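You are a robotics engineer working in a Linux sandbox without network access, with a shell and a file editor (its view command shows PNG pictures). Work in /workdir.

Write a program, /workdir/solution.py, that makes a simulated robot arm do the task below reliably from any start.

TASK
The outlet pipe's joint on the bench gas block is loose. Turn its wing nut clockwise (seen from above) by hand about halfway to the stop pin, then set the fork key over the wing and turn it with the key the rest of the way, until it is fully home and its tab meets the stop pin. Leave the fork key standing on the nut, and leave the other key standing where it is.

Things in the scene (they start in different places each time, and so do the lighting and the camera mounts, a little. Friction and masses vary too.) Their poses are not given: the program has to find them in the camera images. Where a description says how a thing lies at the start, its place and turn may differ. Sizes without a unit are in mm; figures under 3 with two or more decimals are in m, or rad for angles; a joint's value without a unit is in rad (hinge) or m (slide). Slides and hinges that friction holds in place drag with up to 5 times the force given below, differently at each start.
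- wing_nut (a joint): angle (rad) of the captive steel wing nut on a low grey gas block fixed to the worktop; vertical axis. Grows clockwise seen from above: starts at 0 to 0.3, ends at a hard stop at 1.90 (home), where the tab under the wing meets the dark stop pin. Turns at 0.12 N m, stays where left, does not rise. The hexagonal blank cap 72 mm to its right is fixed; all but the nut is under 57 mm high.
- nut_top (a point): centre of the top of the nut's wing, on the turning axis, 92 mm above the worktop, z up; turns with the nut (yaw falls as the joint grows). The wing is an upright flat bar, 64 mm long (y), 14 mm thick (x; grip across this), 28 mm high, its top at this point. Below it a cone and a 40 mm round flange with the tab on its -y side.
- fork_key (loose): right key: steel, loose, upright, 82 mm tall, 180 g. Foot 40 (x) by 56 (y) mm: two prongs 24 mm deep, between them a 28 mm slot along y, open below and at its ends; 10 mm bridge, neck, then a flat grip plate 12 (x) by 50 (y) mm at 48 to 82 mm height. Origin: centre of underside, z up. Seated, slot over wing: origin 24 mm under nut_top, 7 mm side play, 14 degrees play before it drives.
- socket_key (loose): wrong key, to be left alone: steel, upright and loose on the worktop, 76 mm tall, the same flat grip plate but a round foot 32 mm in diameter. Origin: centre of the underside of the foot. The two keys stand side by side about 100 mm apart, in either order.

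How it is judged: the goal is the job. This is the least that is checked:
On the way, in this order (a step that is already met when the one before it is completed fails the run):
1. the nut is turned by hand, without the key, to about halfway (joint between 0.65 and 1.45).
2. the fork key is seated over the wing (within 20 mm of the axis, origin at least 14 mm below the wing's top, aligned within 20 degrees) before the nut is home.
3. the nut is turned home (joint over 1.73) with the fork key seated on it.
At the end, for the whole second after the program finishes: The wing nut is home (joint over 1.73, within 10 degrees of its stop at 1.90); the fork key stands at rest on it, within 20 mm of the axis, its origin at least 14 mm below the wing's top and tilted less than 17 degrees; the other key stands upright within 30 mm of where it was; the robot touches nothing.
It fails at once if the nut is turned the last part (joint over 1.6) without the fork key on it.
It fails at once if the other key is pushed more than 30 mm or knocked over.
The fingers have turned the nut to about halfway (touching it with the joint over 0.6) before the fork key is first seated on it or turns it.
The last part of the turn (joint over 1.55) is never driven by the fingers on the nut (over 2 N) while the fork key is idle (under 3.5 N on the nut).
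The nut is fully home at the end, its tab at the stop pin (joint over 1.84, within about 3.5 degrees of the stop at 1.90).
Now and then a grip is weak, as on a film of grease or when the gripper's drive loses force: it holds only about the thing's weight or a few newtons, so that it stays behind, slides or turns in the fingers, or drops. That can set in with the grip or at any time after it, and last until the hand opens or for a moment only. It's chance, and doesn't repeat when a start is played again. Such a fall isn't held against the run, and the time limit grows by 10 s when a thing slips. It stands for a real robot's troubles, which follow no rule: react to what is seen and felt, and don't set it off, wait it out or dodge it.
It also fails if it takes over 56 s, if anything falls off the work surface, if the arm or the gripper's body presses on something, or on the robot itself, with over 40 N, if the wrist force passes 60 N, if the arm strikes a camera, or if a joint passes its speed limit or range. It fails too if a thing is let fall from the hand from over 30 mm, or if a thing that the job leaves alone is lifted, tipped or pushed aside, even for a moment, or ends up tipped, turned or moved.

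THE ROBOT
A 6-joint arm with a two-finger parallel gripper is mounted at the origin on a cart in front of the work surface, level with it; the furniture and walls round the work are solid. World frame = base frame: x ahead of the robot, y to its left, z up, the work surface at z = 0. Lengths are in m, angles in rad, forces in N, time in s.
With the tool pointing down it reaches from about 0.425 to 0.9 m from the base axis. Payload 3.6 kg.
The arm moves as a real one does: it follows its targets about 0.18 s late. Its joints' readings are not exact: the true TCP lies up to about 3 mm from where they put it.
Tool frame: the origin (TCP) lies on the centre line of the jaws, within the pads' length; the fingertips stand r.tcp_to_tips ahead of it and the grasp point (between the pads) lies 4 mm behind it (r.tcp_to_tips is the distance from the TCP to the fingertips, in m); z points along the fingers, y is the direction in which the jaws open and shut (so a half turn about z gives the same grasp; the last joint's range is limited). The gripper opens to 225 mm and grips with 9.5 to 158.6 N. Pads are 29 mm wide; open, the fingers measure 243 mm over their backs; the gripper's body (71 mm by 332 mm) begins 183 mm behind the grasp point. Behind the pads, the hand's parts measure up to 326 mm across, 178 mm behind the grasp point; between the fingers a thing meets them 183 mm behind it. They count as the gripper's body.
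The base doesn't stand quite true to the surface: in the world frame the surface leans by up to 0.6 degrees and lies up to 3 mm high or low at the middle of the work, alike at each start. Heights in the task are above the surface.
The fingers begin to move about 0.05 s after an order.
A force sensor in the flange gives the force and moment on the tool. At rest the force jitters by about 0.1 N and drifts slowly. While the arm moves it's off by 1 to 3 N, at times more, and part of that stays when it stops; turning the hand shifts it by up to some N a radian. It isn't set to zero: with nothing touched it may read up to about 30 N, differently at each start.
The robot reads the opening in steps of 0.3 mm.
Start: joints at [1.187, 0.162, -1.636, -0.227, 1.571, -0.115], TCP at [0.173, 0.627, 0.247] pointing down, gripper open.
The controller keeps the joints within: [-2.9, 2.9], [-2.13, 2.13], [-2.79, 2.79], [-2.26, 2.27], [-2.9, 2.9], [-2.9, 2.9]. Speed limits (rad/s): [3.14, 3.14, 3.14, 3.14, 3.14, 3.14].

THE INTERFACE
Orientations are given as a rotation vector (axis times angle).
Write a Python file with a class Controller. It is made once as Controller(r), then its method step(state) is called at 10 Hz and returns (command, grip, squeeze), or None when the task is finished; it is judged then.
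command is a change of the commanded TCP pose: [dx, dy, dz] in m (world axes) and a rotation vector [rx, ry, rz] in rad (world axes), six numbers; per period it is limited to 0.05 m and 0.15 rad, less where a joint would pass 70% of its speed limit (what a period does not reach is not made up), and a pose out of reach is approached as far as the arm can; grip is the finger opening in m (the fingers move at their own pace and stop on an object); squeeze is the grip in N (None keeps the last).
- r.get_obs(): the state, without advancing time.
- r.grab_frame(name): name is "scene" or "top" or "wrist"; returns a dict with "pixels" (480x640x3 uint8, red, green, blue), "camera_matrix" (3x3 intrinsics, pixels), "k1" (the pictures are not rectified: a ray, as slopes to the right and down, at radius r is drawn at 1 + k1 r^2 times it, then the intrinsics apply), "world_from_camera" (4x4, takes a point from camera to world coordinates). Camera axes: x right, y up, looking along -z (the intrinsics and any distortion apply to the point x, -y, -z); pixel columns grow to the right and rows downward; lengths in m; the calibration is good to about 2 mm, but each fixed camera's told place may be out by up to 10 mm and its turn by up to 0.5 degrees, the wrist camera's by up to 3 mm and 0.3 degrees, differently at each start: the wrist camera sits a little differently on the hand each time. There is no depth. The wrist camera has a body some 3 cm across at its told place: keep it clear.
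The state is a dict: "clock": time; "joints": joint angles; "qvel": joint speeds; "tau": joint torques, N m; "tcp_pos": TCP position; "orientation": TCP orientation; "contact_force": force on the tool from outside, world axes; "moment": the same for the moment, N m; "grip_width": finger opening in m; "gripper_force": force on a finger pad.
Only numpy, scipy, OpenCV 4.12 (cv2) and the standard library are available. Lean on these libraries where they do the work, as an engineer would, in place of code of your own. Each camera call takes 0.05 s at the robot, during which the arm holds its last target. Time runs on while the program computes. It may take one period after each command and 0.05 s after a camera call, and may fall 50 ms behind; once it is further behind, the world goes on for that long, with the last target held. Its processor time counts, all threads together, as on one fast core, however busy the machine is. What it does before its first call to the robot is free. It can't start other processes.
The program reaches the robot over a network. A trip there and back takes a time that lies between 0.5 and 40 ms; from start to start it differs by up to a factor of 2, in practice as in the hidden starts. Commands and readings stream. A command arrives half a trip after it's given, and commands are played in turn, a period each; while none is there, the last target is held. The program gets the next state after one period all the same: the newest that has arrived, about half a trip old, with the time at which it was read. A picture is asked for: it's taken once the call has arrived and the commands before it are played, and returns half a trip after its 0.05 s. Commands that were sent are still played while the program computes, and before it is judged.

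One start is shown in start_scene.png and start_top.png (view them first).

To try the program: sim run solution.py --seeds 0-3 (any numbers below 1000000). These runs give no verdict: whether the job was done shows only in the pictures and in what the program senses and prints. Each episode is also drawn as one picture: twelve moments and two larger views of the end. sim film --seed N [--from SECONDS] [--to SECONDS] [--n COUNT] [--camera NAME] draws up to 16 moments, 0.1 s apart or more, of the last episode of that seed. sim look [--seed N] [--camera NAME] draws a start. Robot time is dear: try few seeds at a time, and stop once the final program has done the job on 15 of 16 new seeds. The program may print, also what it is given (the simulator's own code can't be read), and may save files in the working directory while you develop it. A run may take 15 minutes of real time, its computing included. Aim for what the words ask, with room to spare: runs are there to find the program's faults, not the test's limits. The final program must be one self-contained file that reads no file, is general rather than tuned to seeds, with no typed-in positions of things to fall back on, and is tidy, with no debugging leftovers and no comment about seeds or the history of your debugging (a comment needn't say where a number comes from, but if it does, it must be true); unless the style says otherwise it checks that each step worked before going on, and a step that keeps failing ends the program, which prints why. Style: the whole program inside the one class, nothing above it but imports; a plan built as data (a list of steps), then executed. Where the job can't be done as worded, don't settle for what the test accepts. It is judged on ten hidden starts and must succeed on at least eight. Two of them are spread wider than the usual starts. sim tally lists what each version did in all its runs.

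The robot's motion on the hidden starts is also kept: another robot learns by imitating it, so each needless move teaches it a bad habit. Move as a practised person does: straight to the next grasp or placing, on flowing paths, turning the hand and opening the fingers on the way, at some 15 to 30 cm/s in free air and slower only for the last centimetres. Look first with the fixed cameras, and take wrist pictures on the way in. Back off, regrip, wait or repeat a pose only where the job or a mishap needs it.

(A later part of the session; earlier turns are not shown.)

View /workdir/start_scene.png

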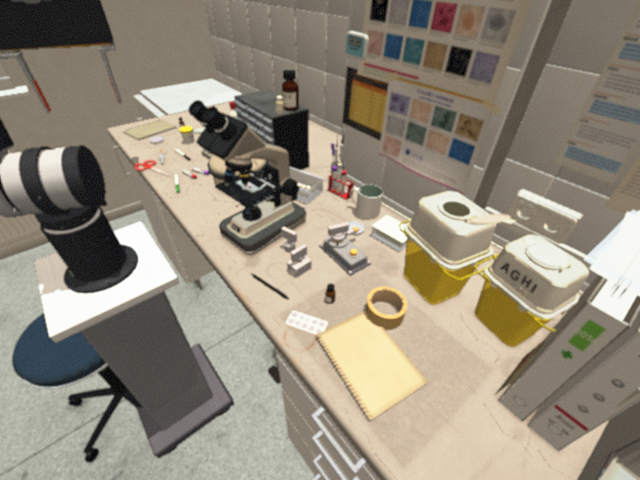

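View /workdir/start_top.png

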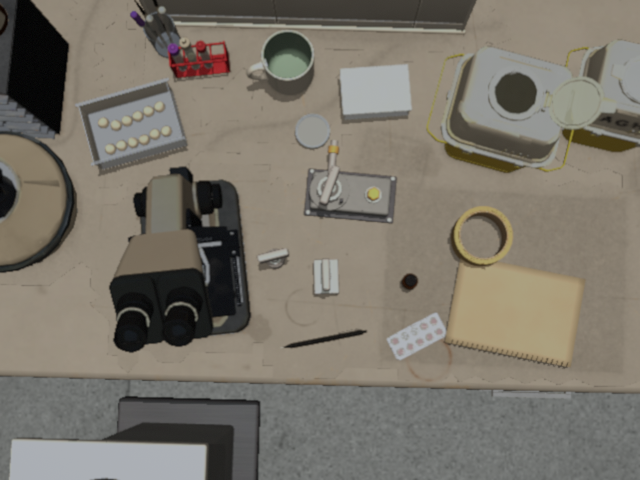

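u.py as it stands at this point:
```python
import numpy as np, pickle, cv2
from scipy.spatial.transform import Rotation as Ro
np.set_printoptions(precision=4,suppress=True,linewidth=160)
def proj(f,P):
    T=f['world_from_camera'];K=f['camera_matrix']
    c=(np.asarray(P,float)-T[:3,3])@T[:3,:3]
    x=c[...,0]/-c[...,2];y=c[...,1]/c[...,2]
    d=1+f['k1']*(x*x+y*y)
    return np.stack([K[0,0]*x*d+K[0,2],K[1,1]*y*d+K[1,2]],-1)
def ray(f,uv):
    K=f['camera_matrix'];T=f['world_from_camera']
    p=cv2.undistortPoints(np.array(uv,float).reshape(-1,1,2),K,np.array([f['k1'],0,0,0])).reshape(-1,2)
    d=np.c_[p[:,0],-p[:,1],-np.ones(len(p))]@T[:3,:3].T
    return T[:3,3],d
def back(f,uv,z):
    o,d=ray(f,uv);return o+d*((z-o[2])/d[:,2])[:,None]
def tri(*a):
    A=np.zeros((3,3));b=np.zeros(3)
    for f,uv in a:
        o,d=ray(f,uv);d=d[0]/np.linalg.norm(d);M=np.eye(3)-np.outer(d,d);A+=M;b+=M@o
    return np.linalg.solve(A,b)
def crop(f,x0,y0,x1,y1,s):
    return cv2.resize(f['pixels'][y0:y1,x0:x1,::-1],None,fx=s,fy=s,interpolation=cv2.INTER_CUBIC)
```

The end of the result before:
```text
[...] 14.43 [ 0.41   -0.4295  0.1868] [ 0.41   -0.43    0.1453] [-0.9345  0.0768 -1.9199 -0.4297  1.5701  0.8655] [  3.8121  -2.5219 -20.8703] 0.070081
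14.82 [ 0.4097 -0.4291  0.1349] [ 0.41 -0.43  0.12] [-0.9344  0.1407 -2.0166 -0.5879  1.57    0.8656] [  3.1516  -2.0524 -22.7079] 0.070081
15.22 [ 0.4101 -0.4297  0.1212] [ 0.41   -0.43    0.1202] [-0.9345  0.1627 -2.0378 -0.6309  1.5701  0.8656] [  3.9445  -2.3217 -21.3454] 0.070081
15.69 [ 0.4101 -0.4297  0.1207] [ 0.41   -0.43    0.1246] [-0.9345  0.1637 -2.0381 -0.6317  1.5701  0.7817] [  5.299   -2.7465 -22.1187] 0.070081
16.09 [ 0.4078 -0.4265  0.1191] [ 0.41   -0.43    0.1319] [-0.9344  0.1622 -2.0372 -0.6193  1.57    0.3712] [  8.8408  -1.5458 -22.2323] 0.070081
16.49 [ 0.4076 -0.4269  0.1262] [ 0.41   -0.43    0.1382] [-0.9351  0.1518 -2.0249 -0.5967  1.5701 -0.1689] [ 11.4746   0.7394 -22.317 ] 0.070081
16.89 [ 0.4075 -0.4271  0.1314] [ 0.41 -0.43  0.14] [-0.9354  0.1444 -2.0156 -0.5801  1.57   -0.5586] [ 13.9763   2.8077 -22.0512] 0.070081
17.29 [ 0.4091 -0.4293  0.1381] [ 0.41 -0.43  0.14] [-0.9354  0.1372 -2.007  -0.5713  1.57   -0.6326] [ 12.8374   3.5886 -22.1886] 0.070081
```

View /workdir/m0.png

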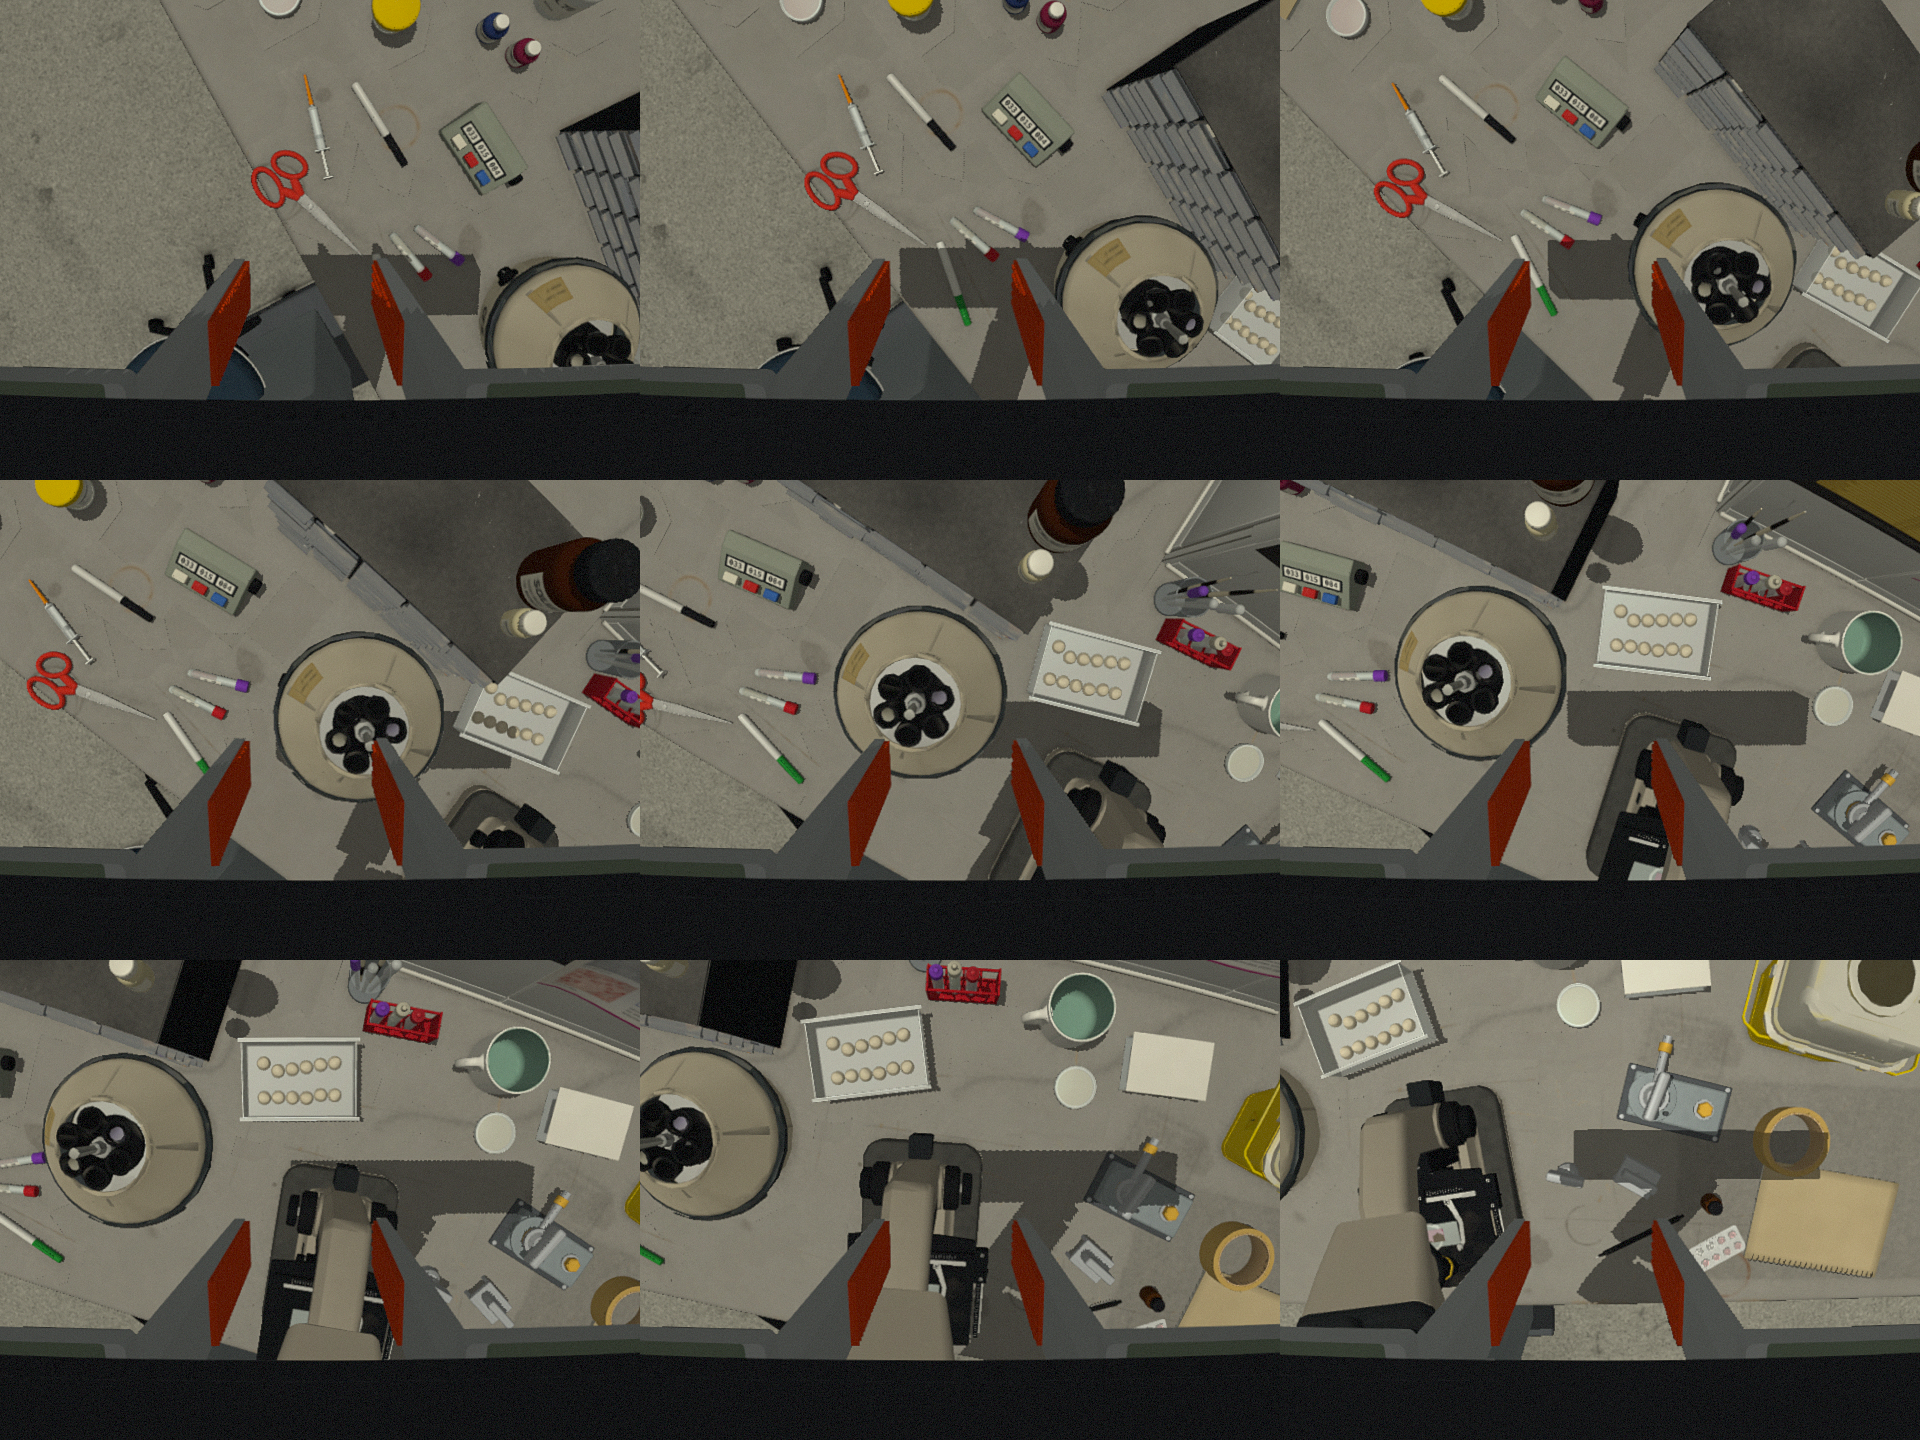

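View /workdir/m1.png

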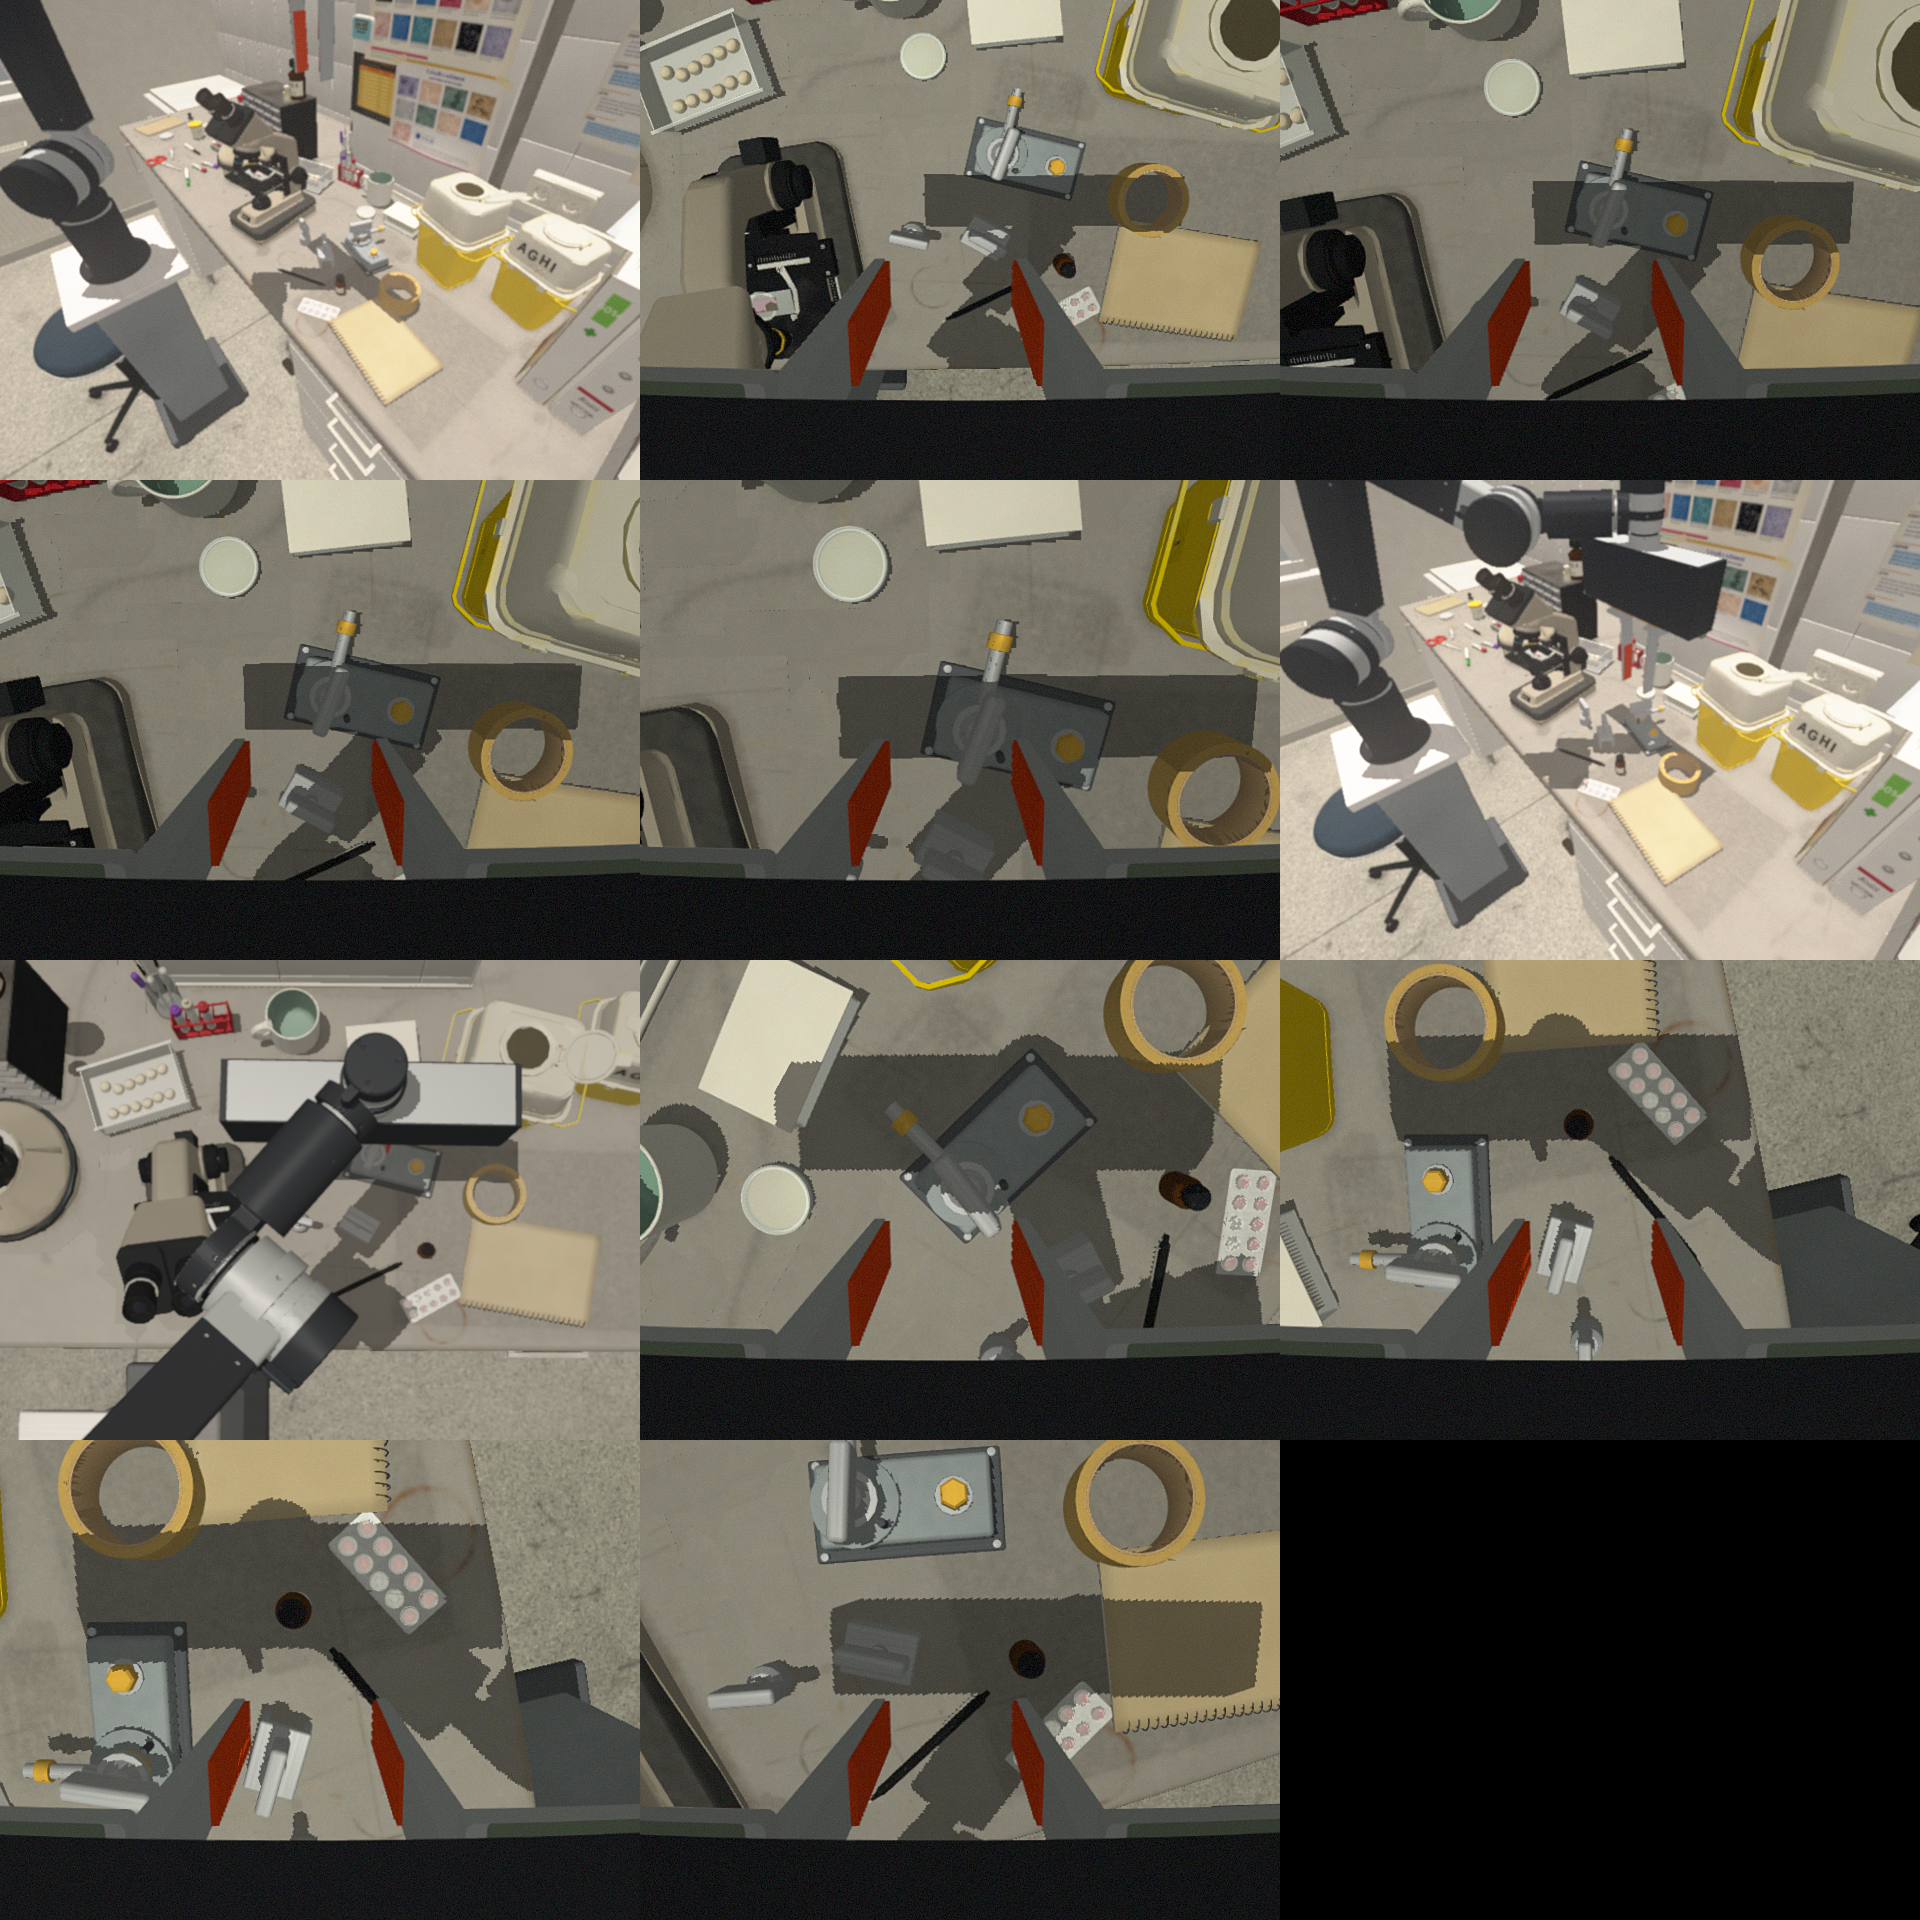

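```bash
cd /workdir; python -c "
from u import *
L,F=pickle.load(open('d/e0.pkl','rb'))
def g(a): return (255*(np.clip(a/200.,0,1))**.7).astype(np.uint8)
def ch(f,b,s):
  a=np.log(cv2.GaussianBlur(f['pixels'].astype(np.float32),(0,0),1.)+4); c=a[...,0]-a[...,2]; c=np.median(c[:380])-c
  c=np.clip(80+c*600,0,255).astype(np.uint8)[b[1]:b[3],b[0]:b[2]]
  return cv2.cvtColor(cv2.resize(c,None,fx=s,fy=s),8)
B=[(14,(260,130,480,350)),(19,(70,180,290+50,400)),(20,(160,0,380,280))]
B=[(14,(260,130,480,350)),(17,(240,110,460,330)),(19,(110,190,330,410)),(20,(160,0,380,220))]
B2=[(11,(230,80,450,300)),(12,(250,120,470,340)),(18,(70,160,290+0,380)),(20,(60,130,280,350))]
for k,b_ in enumerate((B,B2)):
  cv2.imwrite(f'm{k}.png',np.hstack([np.vstack([g(crop(F[i],*b,2.3)),ch(F[i],b,2.3)]) for i,b in b_]))
for i,f in enumerate(F): print(i,f['name'],f['world_from_camera'][:3,3],f['st']['tcp_pos'])
"
```

View /workdir/m0.png

View /workdir/m1.png

```text
0 top [ 0.3466 -0.3451  1.3896] [0.1725 0.6264 0.2461]
1 wrist [0.3582 0.5565 0.7463] [0.3109 0.49   0.4604]
2 wrist [0.4626 0.4731 0.7463] [0.4058 0.4147 0.4604]
3 wrist [0.5364 0.3866 0.7463] [0.4732 0.3359 0.4604]
4 wrist [0.5962 0.2842 0.7463] [0.5272 0.2424 0.4604]
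5 wrist [0.6369 0.1715 0.7463] [0.5634 0.139  0.4604]
6 wrist [0.656  0.0557 0.7463] [0.5794 0.0325 0.4604]
7 wrist [ 0.6548 -0.0544  0.7463] [ 0.5762 -0.0689  0.4604]
8 wrist [ 0.6379 -0.1518  0.7463] [ 0.5582 -0.1585  0.4604]
9 wrist [ 0.56   -0.3338  0.7467] [ 0.4787 -0.3271  0.4608]
10 scene [ 0.0624 -0.8748  0.633 ] [ 0.4787 -0.3271  0.4608]
11 wrist [ 0.577  -0.3492  0.7041] [ 0.4958 -0.3427  0.4207]
12 wrist [ 0.6306 -0.397   0.5675] [ 0.5496 -0.3903  0.2816]
13 wrist [ 0.6332 -0.396   0.5384] [ 0.5518 -0.3895  0.2547]
14 wrist [ 0.6413 -0.3916  0.4268] [ 0.5603 -0.3848  0.1409]
15 scene [ 0.0624 -0.8748  0.633 ] [ 0.5603 -0.3848  0.1409]
16 top [ 0.3466 -0.3451  1.3896] [ 0.5603 -0.3848  0.1409]
17 wrist [ 0.5984 -0.4566  0.4263] [ 0.5603 -0.3844  0.1404]
18 wrist [ 0.3855 -0.5073  0.4862] [ 0.4107 -0.4297  0.2002]
19 wrist [ 0.3849 -0.5072  0.4071] [ 0.4101 -0.4297  0.1212]
20 wrist [ 0.4854 -0.4605  0.424 ] [ 0.4091 -0.4293  0.1381]
```

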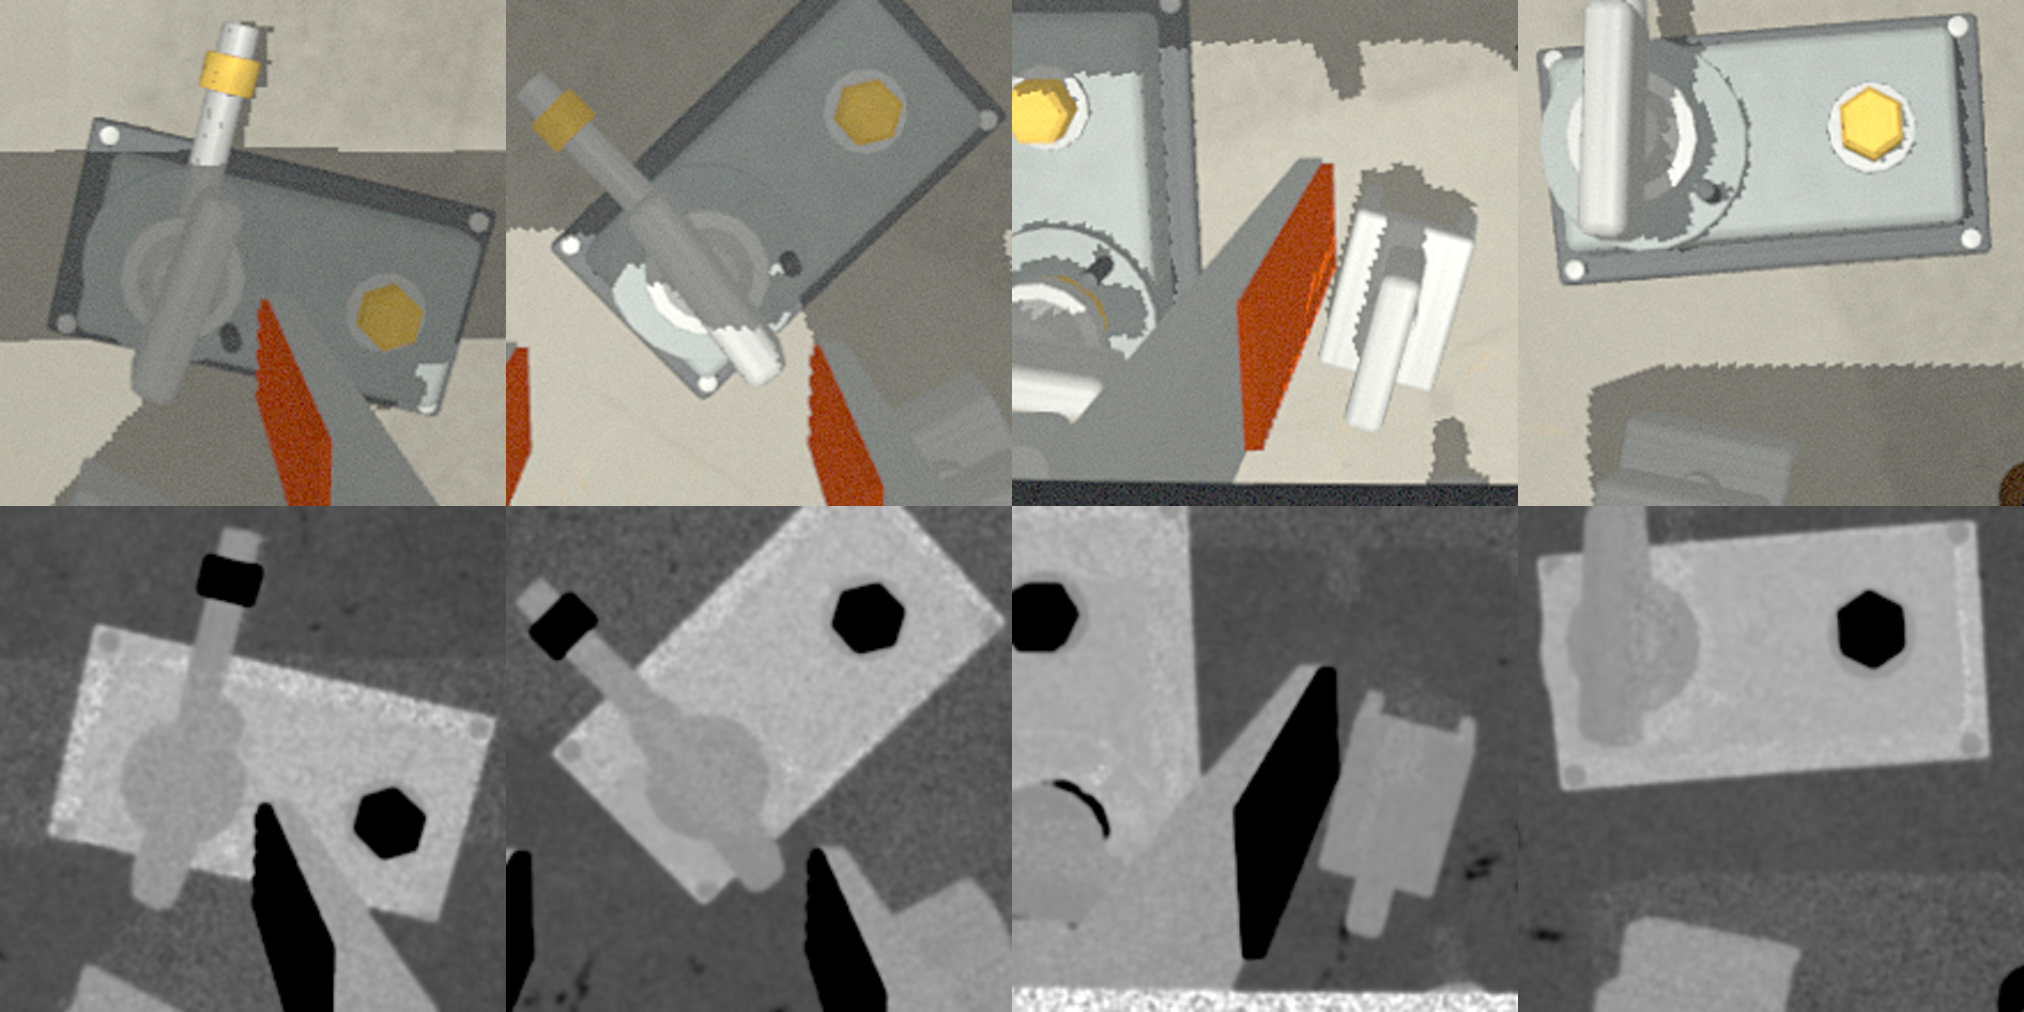

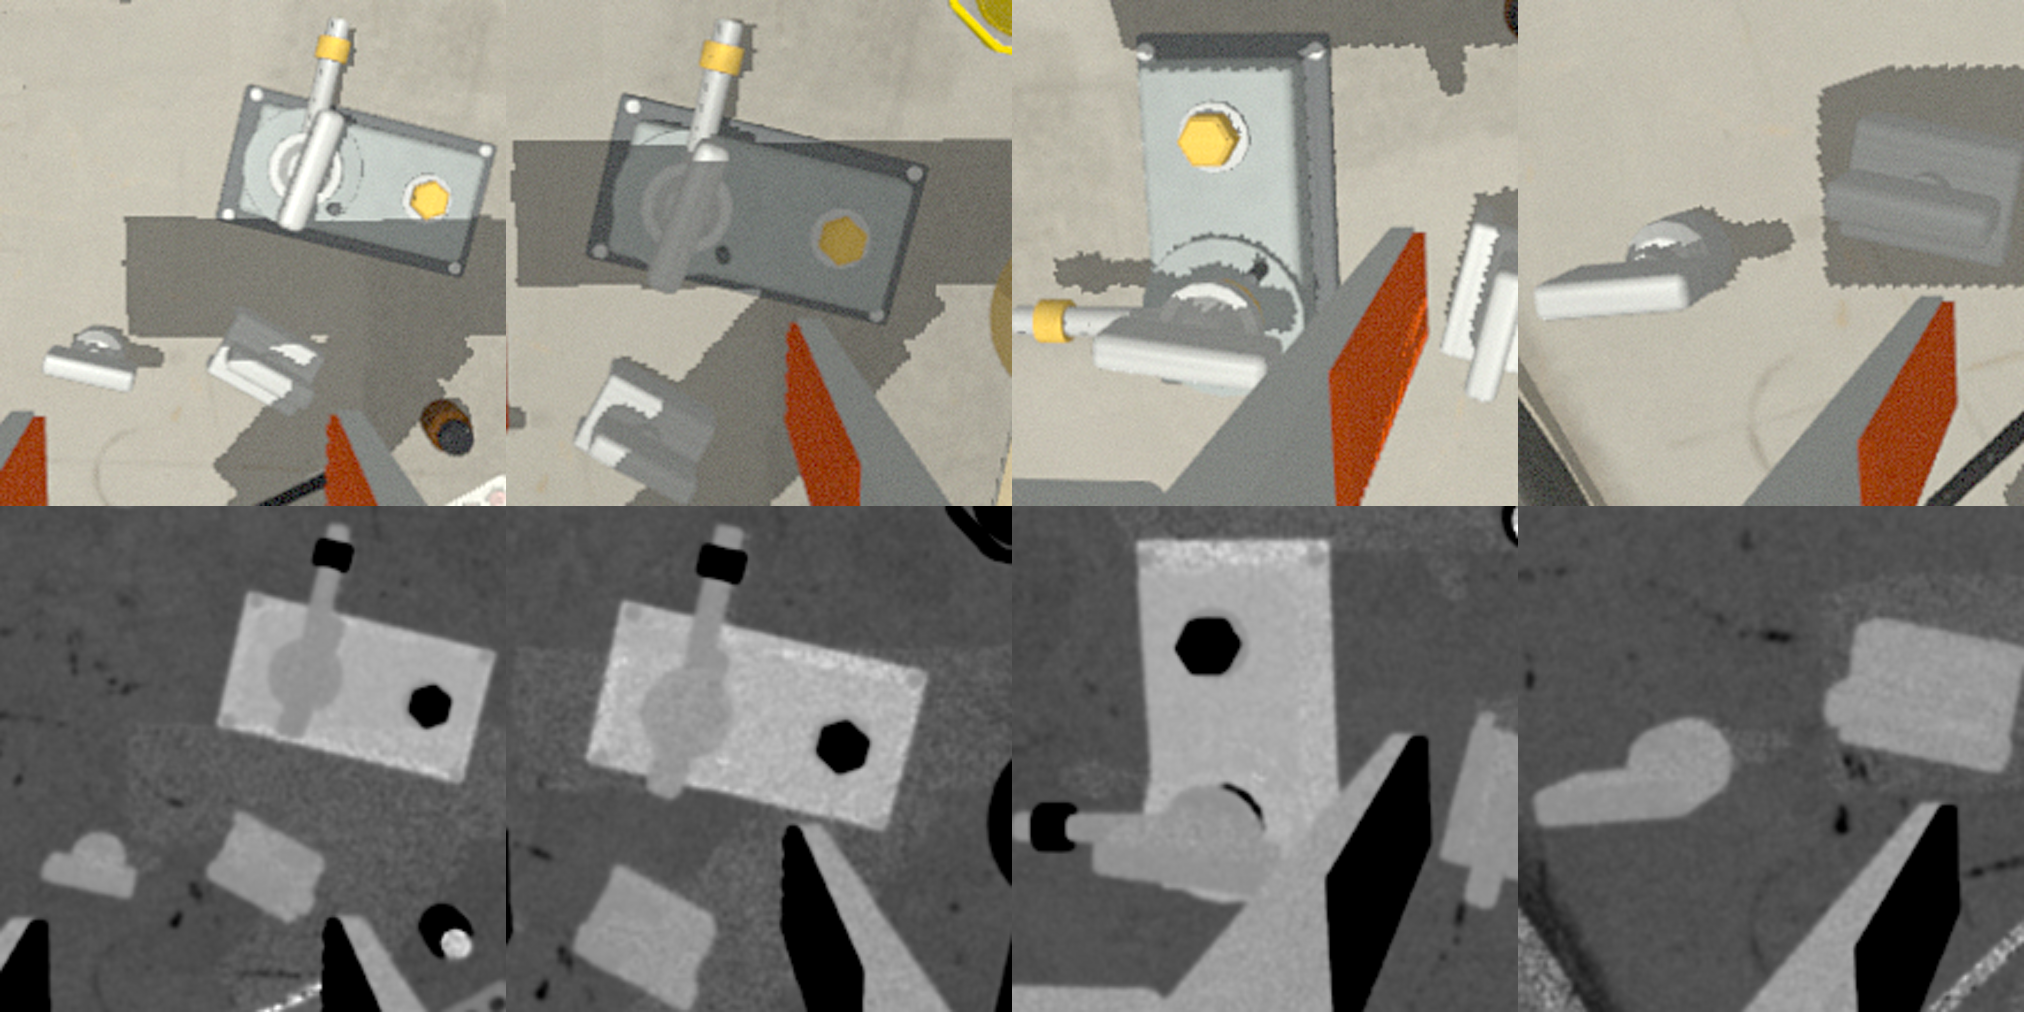

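```bash
cd /workdir; cat > meas.py <<'E'
from u import *
L,F=pickle.load(open('d/e0.pkl','rb'))
q=np.array([s['joints'] for s,_ in L]);p=np.array([s['tcp_pos'] for s,_ in L])
c,s=np.cos(q[:,0]),np.sin(q[:,0]);r=p[:,0]*c+p[:,1]*s;l=-p[:,0]*s+p[:,1]*c
a=q[:,1];b=a-q[:,2];g=b+q[:,3]
n=len(q);Z=np.zeros(n);O=np.ones(n)
A=np.r_[np.c_[np.sin(a),np.sin(b),np.sin(g),np.cos(g),Z],np.c_[np.cos(a),np.cos(b),np.cos(g),-np.sin(g),O]]
x,res,*_=np.linalg.lstsq(A,np.r_[r,p[:,2]],rcond=None);print(x,res,l.mean(),l.std())
def P(i,b,x,y): return (F[i],[b[0]+(x+.5)/2.3-.5,b[1]+(y+.5)/2.3-.5])
A14=lambda x,y:P(14,(260,130),x,y-506);A20=lambda x,y:P(20,(160,0),x-1518,y-506);A11=lambda x,y:P(11,(230,80),x,y-506);A17=lambda x,y:P(17,(240,110),x-506,y-506);A18=lambda x,y:P(18,(70,160),x-1012,y-506)
pts={'FL':(A14(96,624),A20(1537,557),A11(248,591),A17(552,752)),'FR':(A14(496,717),A20(1974,520),A11(496,652),A18(1137,540)),'NR':(A14(437,920),A20(1990,755),A11(463,782),A17(1004,621),A18(1330,540)),'NL':(A14(48,833),A20(1562,791),A11(217,723),A17(704,904)),
'cap':(A14(390,822),A20(1871,629),A11(430,706),A17(868,618),A18(1207,646)),'collar':(A14(230,580),A11(333,554),A17(563,625),A18(1053,826)),'flange':(A14(183,783),A20(1633,643),A11(305,676),A17(707,777))}
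o={k:tri(*v) for k,v in pts.items()}
ey=o['FL']-o['FR']+o['NL']-o['NR'];ey[2]=0;ey/=np.linalg.norm(ey);ex=np.cross(ey,[0,0,1]);c0=o['flange']*[1,1,0]
for k in o: print(k,o[k],np.array([ex,ey,[0,0,1]])@(o[k]-c0),[np.round(proj(f,o[k])-uv,1).tolist() for f,uv in pts[k]])
def g(a): return (255*(np.clip(a/220.,0,1))**.55).astype(np.uint8)
cv2.imwrite('m0.png',np.vstack([np.hstack([g(crop(F[8],200,160,440,400,3)),g(crop(F[9],0,110,240,350+0,3)),g(crop(F[11],0,130,240,370,3))]),np.hstack([g(crop(F[0],70,140,310,380,3)),g(crop(F[10],180,70,340,230,4.5)),g(crop(F[14],180,240,420,480,3))])]))
E
python meas.py
```

View /workdir/m0.png

```text
[0.4294 0.3445 0.2409 0.3798 0.2799] [0.] 0.0748216022986307 0.00020671132698099718
FL [ 0.6053 -0.3732  0.001 ] [0.0388 0.0391 0.001 ] [[-1.9, -0.0], [1.4, -1.2], [0.4, -0.4], [0.9, 1.0]]
FR [ 0.5716 -0.516   0.0045] [ 0.0384 -0.1076  0.0045] [[-1.7, 1.5], [0.3, -2.2], [0.4, -0.4], [0.8, -0.5]]
NR [ 0.4961 -0.4988  0.0029] [-0.039  -0.1079  0.0029] [[-1.8, 0.2], [0.1, -1.8], [-0.4, -0.4], [1.6, 1.3], [-0.5, -1.6]]
NL [ 0.5292 -0.3552 -0.0003] [-0.0394  0.0394 -0.0003] [[-1.7, -0.2], [1.3, -1.9], [0.0, 0.3], [0.9, 0.7]]
cap [ 0.5428 -0.4716  0.0412] [ 0.0003 -0.0709  0.0412] [[-1.8, 1.0], [0.0, -2.6], [0.2, -0.8], [1.0, 1.4], [0.5, -1.4]]
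collar [ 0.623  -0.4176  0.0451] [ 0.0661 -0.0001  0.0451] [[-1.4, -0.3], [0.9, -0.3], [0.3, 1.4], [-0.3, -0.7]]
flange [ 0.5586 -0.4025  0.0487] [0.     0.     0.0487] [[-2.2, -0.2], [1.3, -1.3], [0.4, -0.4], [1.4, 1.0]]
```

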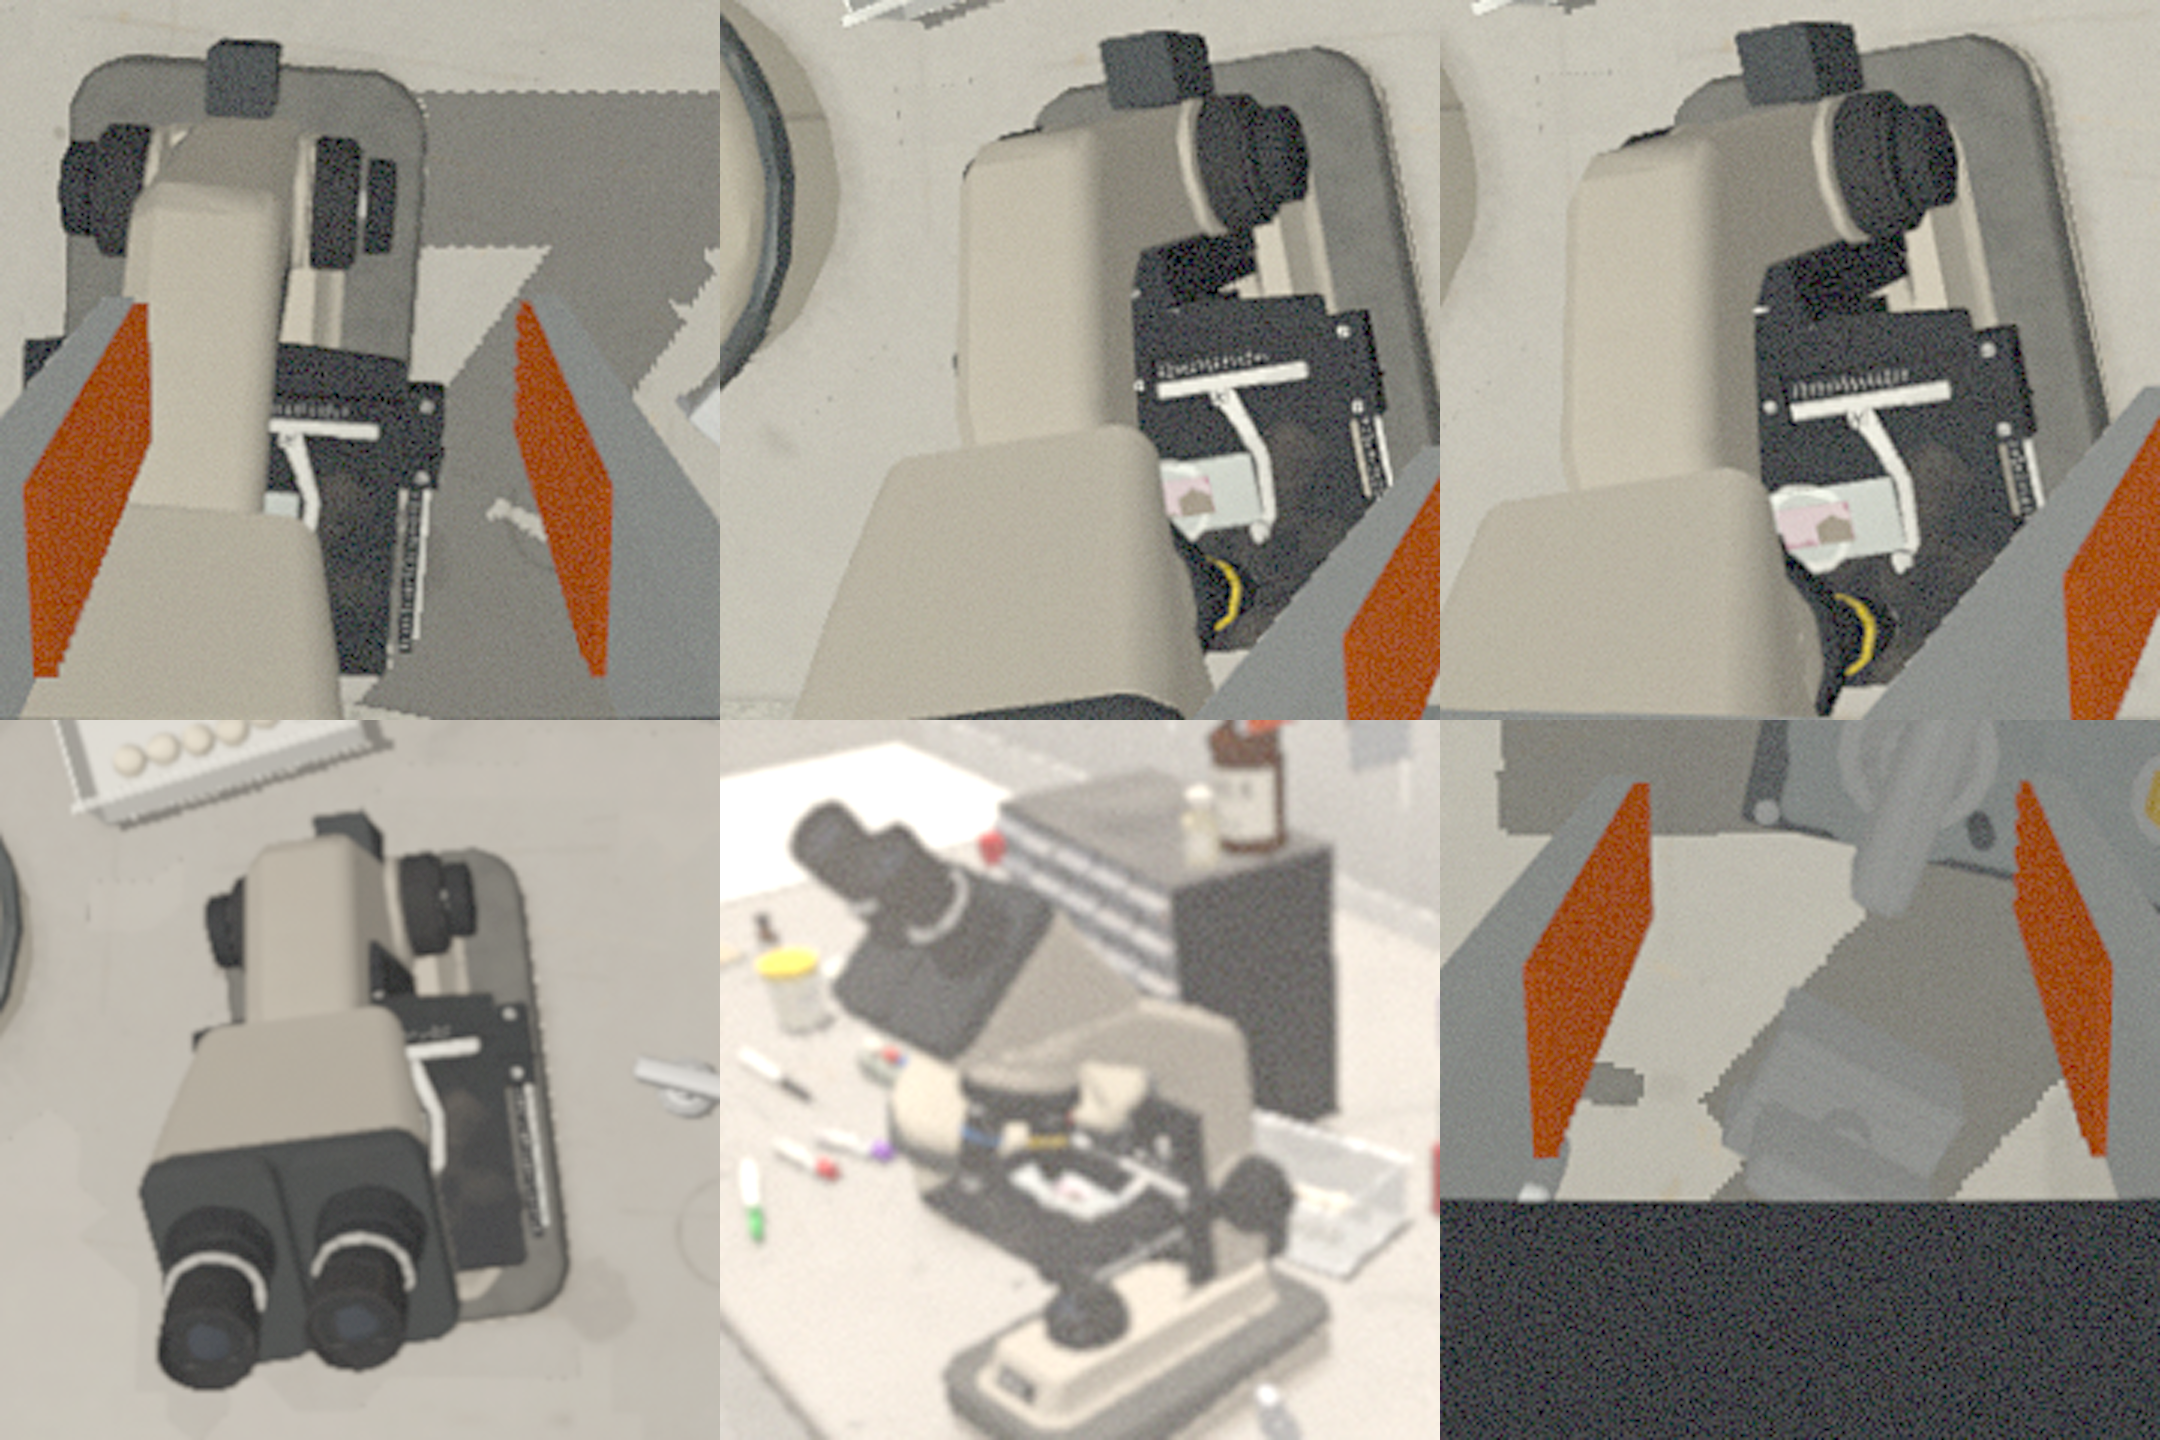

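```bash
cd /workdir; cat > meas2.py <<'E'
from u import *
L,F=pickle.load(open('d/e0.pkl','rb'))
def P(i,b,o,s): return lambda x,y:(F[i],[b[0]+(x-o[0]+.5)/s-.5,b[1]+(y-o[1]+.5)/s-.5])
a=P(8,(200,160),(0,0),3);b=P(9,(0,110),(720,0),3);c=P(11,(0,130),(1440,0),3);t=P(0,(70,140),(0,720),3);s=P(10,(180,70),(720,720),4.5)
pts={'headbackR':(a(308,520),b(1145,432),c(1745,475),t(395,1012)),'headbackL':(a(130,508),b(895,462),c(1490,508),t(210,1030)),'armbackR':(a(275,200),b(1090,165),c(1695,165),t(345,860)),'screw':(a(427,406),b(1343,331),c(1988,350),t(510,1013)),
'headtopR':(b(1165,705),t(418,1135),s(1052,905)),'eyeR':(t(355,1322),s(875,850)),'eyeL':(t(208,1340),s(820,830)),'headlowR':(t(455,1325),s(955,1055)),'hbR2':(t(395,1012),s(1140,1003)),'screw2':(t(510,1013),a(427,406))}
for k,v in pts.items():
  p=tri(*v);print(k,p,[np.round(proj(f,p)-uv,1).tolist() for f,uv in v])
print(back(F[0],[t(565,1280)[1],t(520,865)[1],t(150,1165)[1]],.02))
f=F[14];st=f['st'];R=Ro.from_rotvec(st['orientation']).as_matrix()
W=lambda x,y,z:st['tcp_pos']+R@[x,y,z]
for y in(-.035,.035):
  for x in(.0145,-.0145):
    print(x,y,[((proj(f,W(x,y,z))-[180,240]+.5)*3+[1440,720]).round().tolist() for z in (.008,-.06,-.07,-.08,-.09)])
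for i in (9,11,12,13,14): print(F[i]['st']['clock'])
cv2.imwrite('a.png',np.hstack([crop(F[16],100,40,420,480,2.2),crop(F[15],0,0,440,440,2.2)]))
E
python meas2.py
```

View /workdir/a.png

```text
headbackR [ 0.4642 -0.1746  0.3081] [[3.0, 3.3], [-3.2, -4.3], [-0.9, -3.5], [0.1, 3.5]]
headbackL [ 0.4592 -0.1112  0.3264] [[-12.5, 5.4], [0.6, -4.0], [-2.5, -2.7], [8.8, -0.1]]
armbackR [ 0.541  -0.1416  0.2468] [[-1.1, 6.3], [-1.8, -7.4], [0.8, -3.0], [0.3, 2.7]]
screw [ 0.4758 -0.212   0.2026] [[2.4, 1.8], [-1.1, -2.8], [-2.5, -2.5], [0.4, 3.1]]
headtopR [ 0.4074 -0.1979  0.3768] [[-4.8, -3.1], [2.3, 3.8], [0.9, -0.3]]
eyeR [ 0.3339 -0.1761  0.4154] [[-1.8, 4.1], [2.4, -0.1]]
eyeL [ 0.3282 -0.1207  0.414 ] [[-1.3, 3.1], [1.8, -0.1]]
headlowR [ 0.3355 -0.2027  0.3195] [[-0.4, 0.9], [0.5, -0.0]]
hbR2 [ 0.467  -0.1715  0.299 ] [[-1.2, 2.1], [1.2, -0.1]]
screw2 [ 0.479  -0.2102  0.2057] [[-1.1, 0.6], [1.6, -0.4]]
[[ 0.3576 -0.2217  0.02  ]
 [ 0.5812 -0.1954  0.02  ]
 [ 0.4188  0.0011  0.02  ]]
0.0145 -0.035 [[1650.0, 763.0], [1589.0, 864.0], [1577.0, 884.0], [1563.0, 906.0], [1549.0, 929.0]]
-0.0145 -0.035 [[1654.0, 908.0], [1596.0, 1045.0], [1585.0, 1072.0], [1573.0, 1101.0], [1560.0, 1133.0]]
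0.0145 0.035 [[2016.0, 763.0], [2057.0, 864.0], [2065.0, 884.0], [2074.0, 906.0], [2084.0, 929.0]]
-0.0145 0.035 [[2013.0, 908.0], [2052.0, 1046.0], [2060.0, 1072.0], [2068.0, 1102.0], [2077.0, 1133.0]]
6.675
7.4083
8.5667
9.1333
10.3
```

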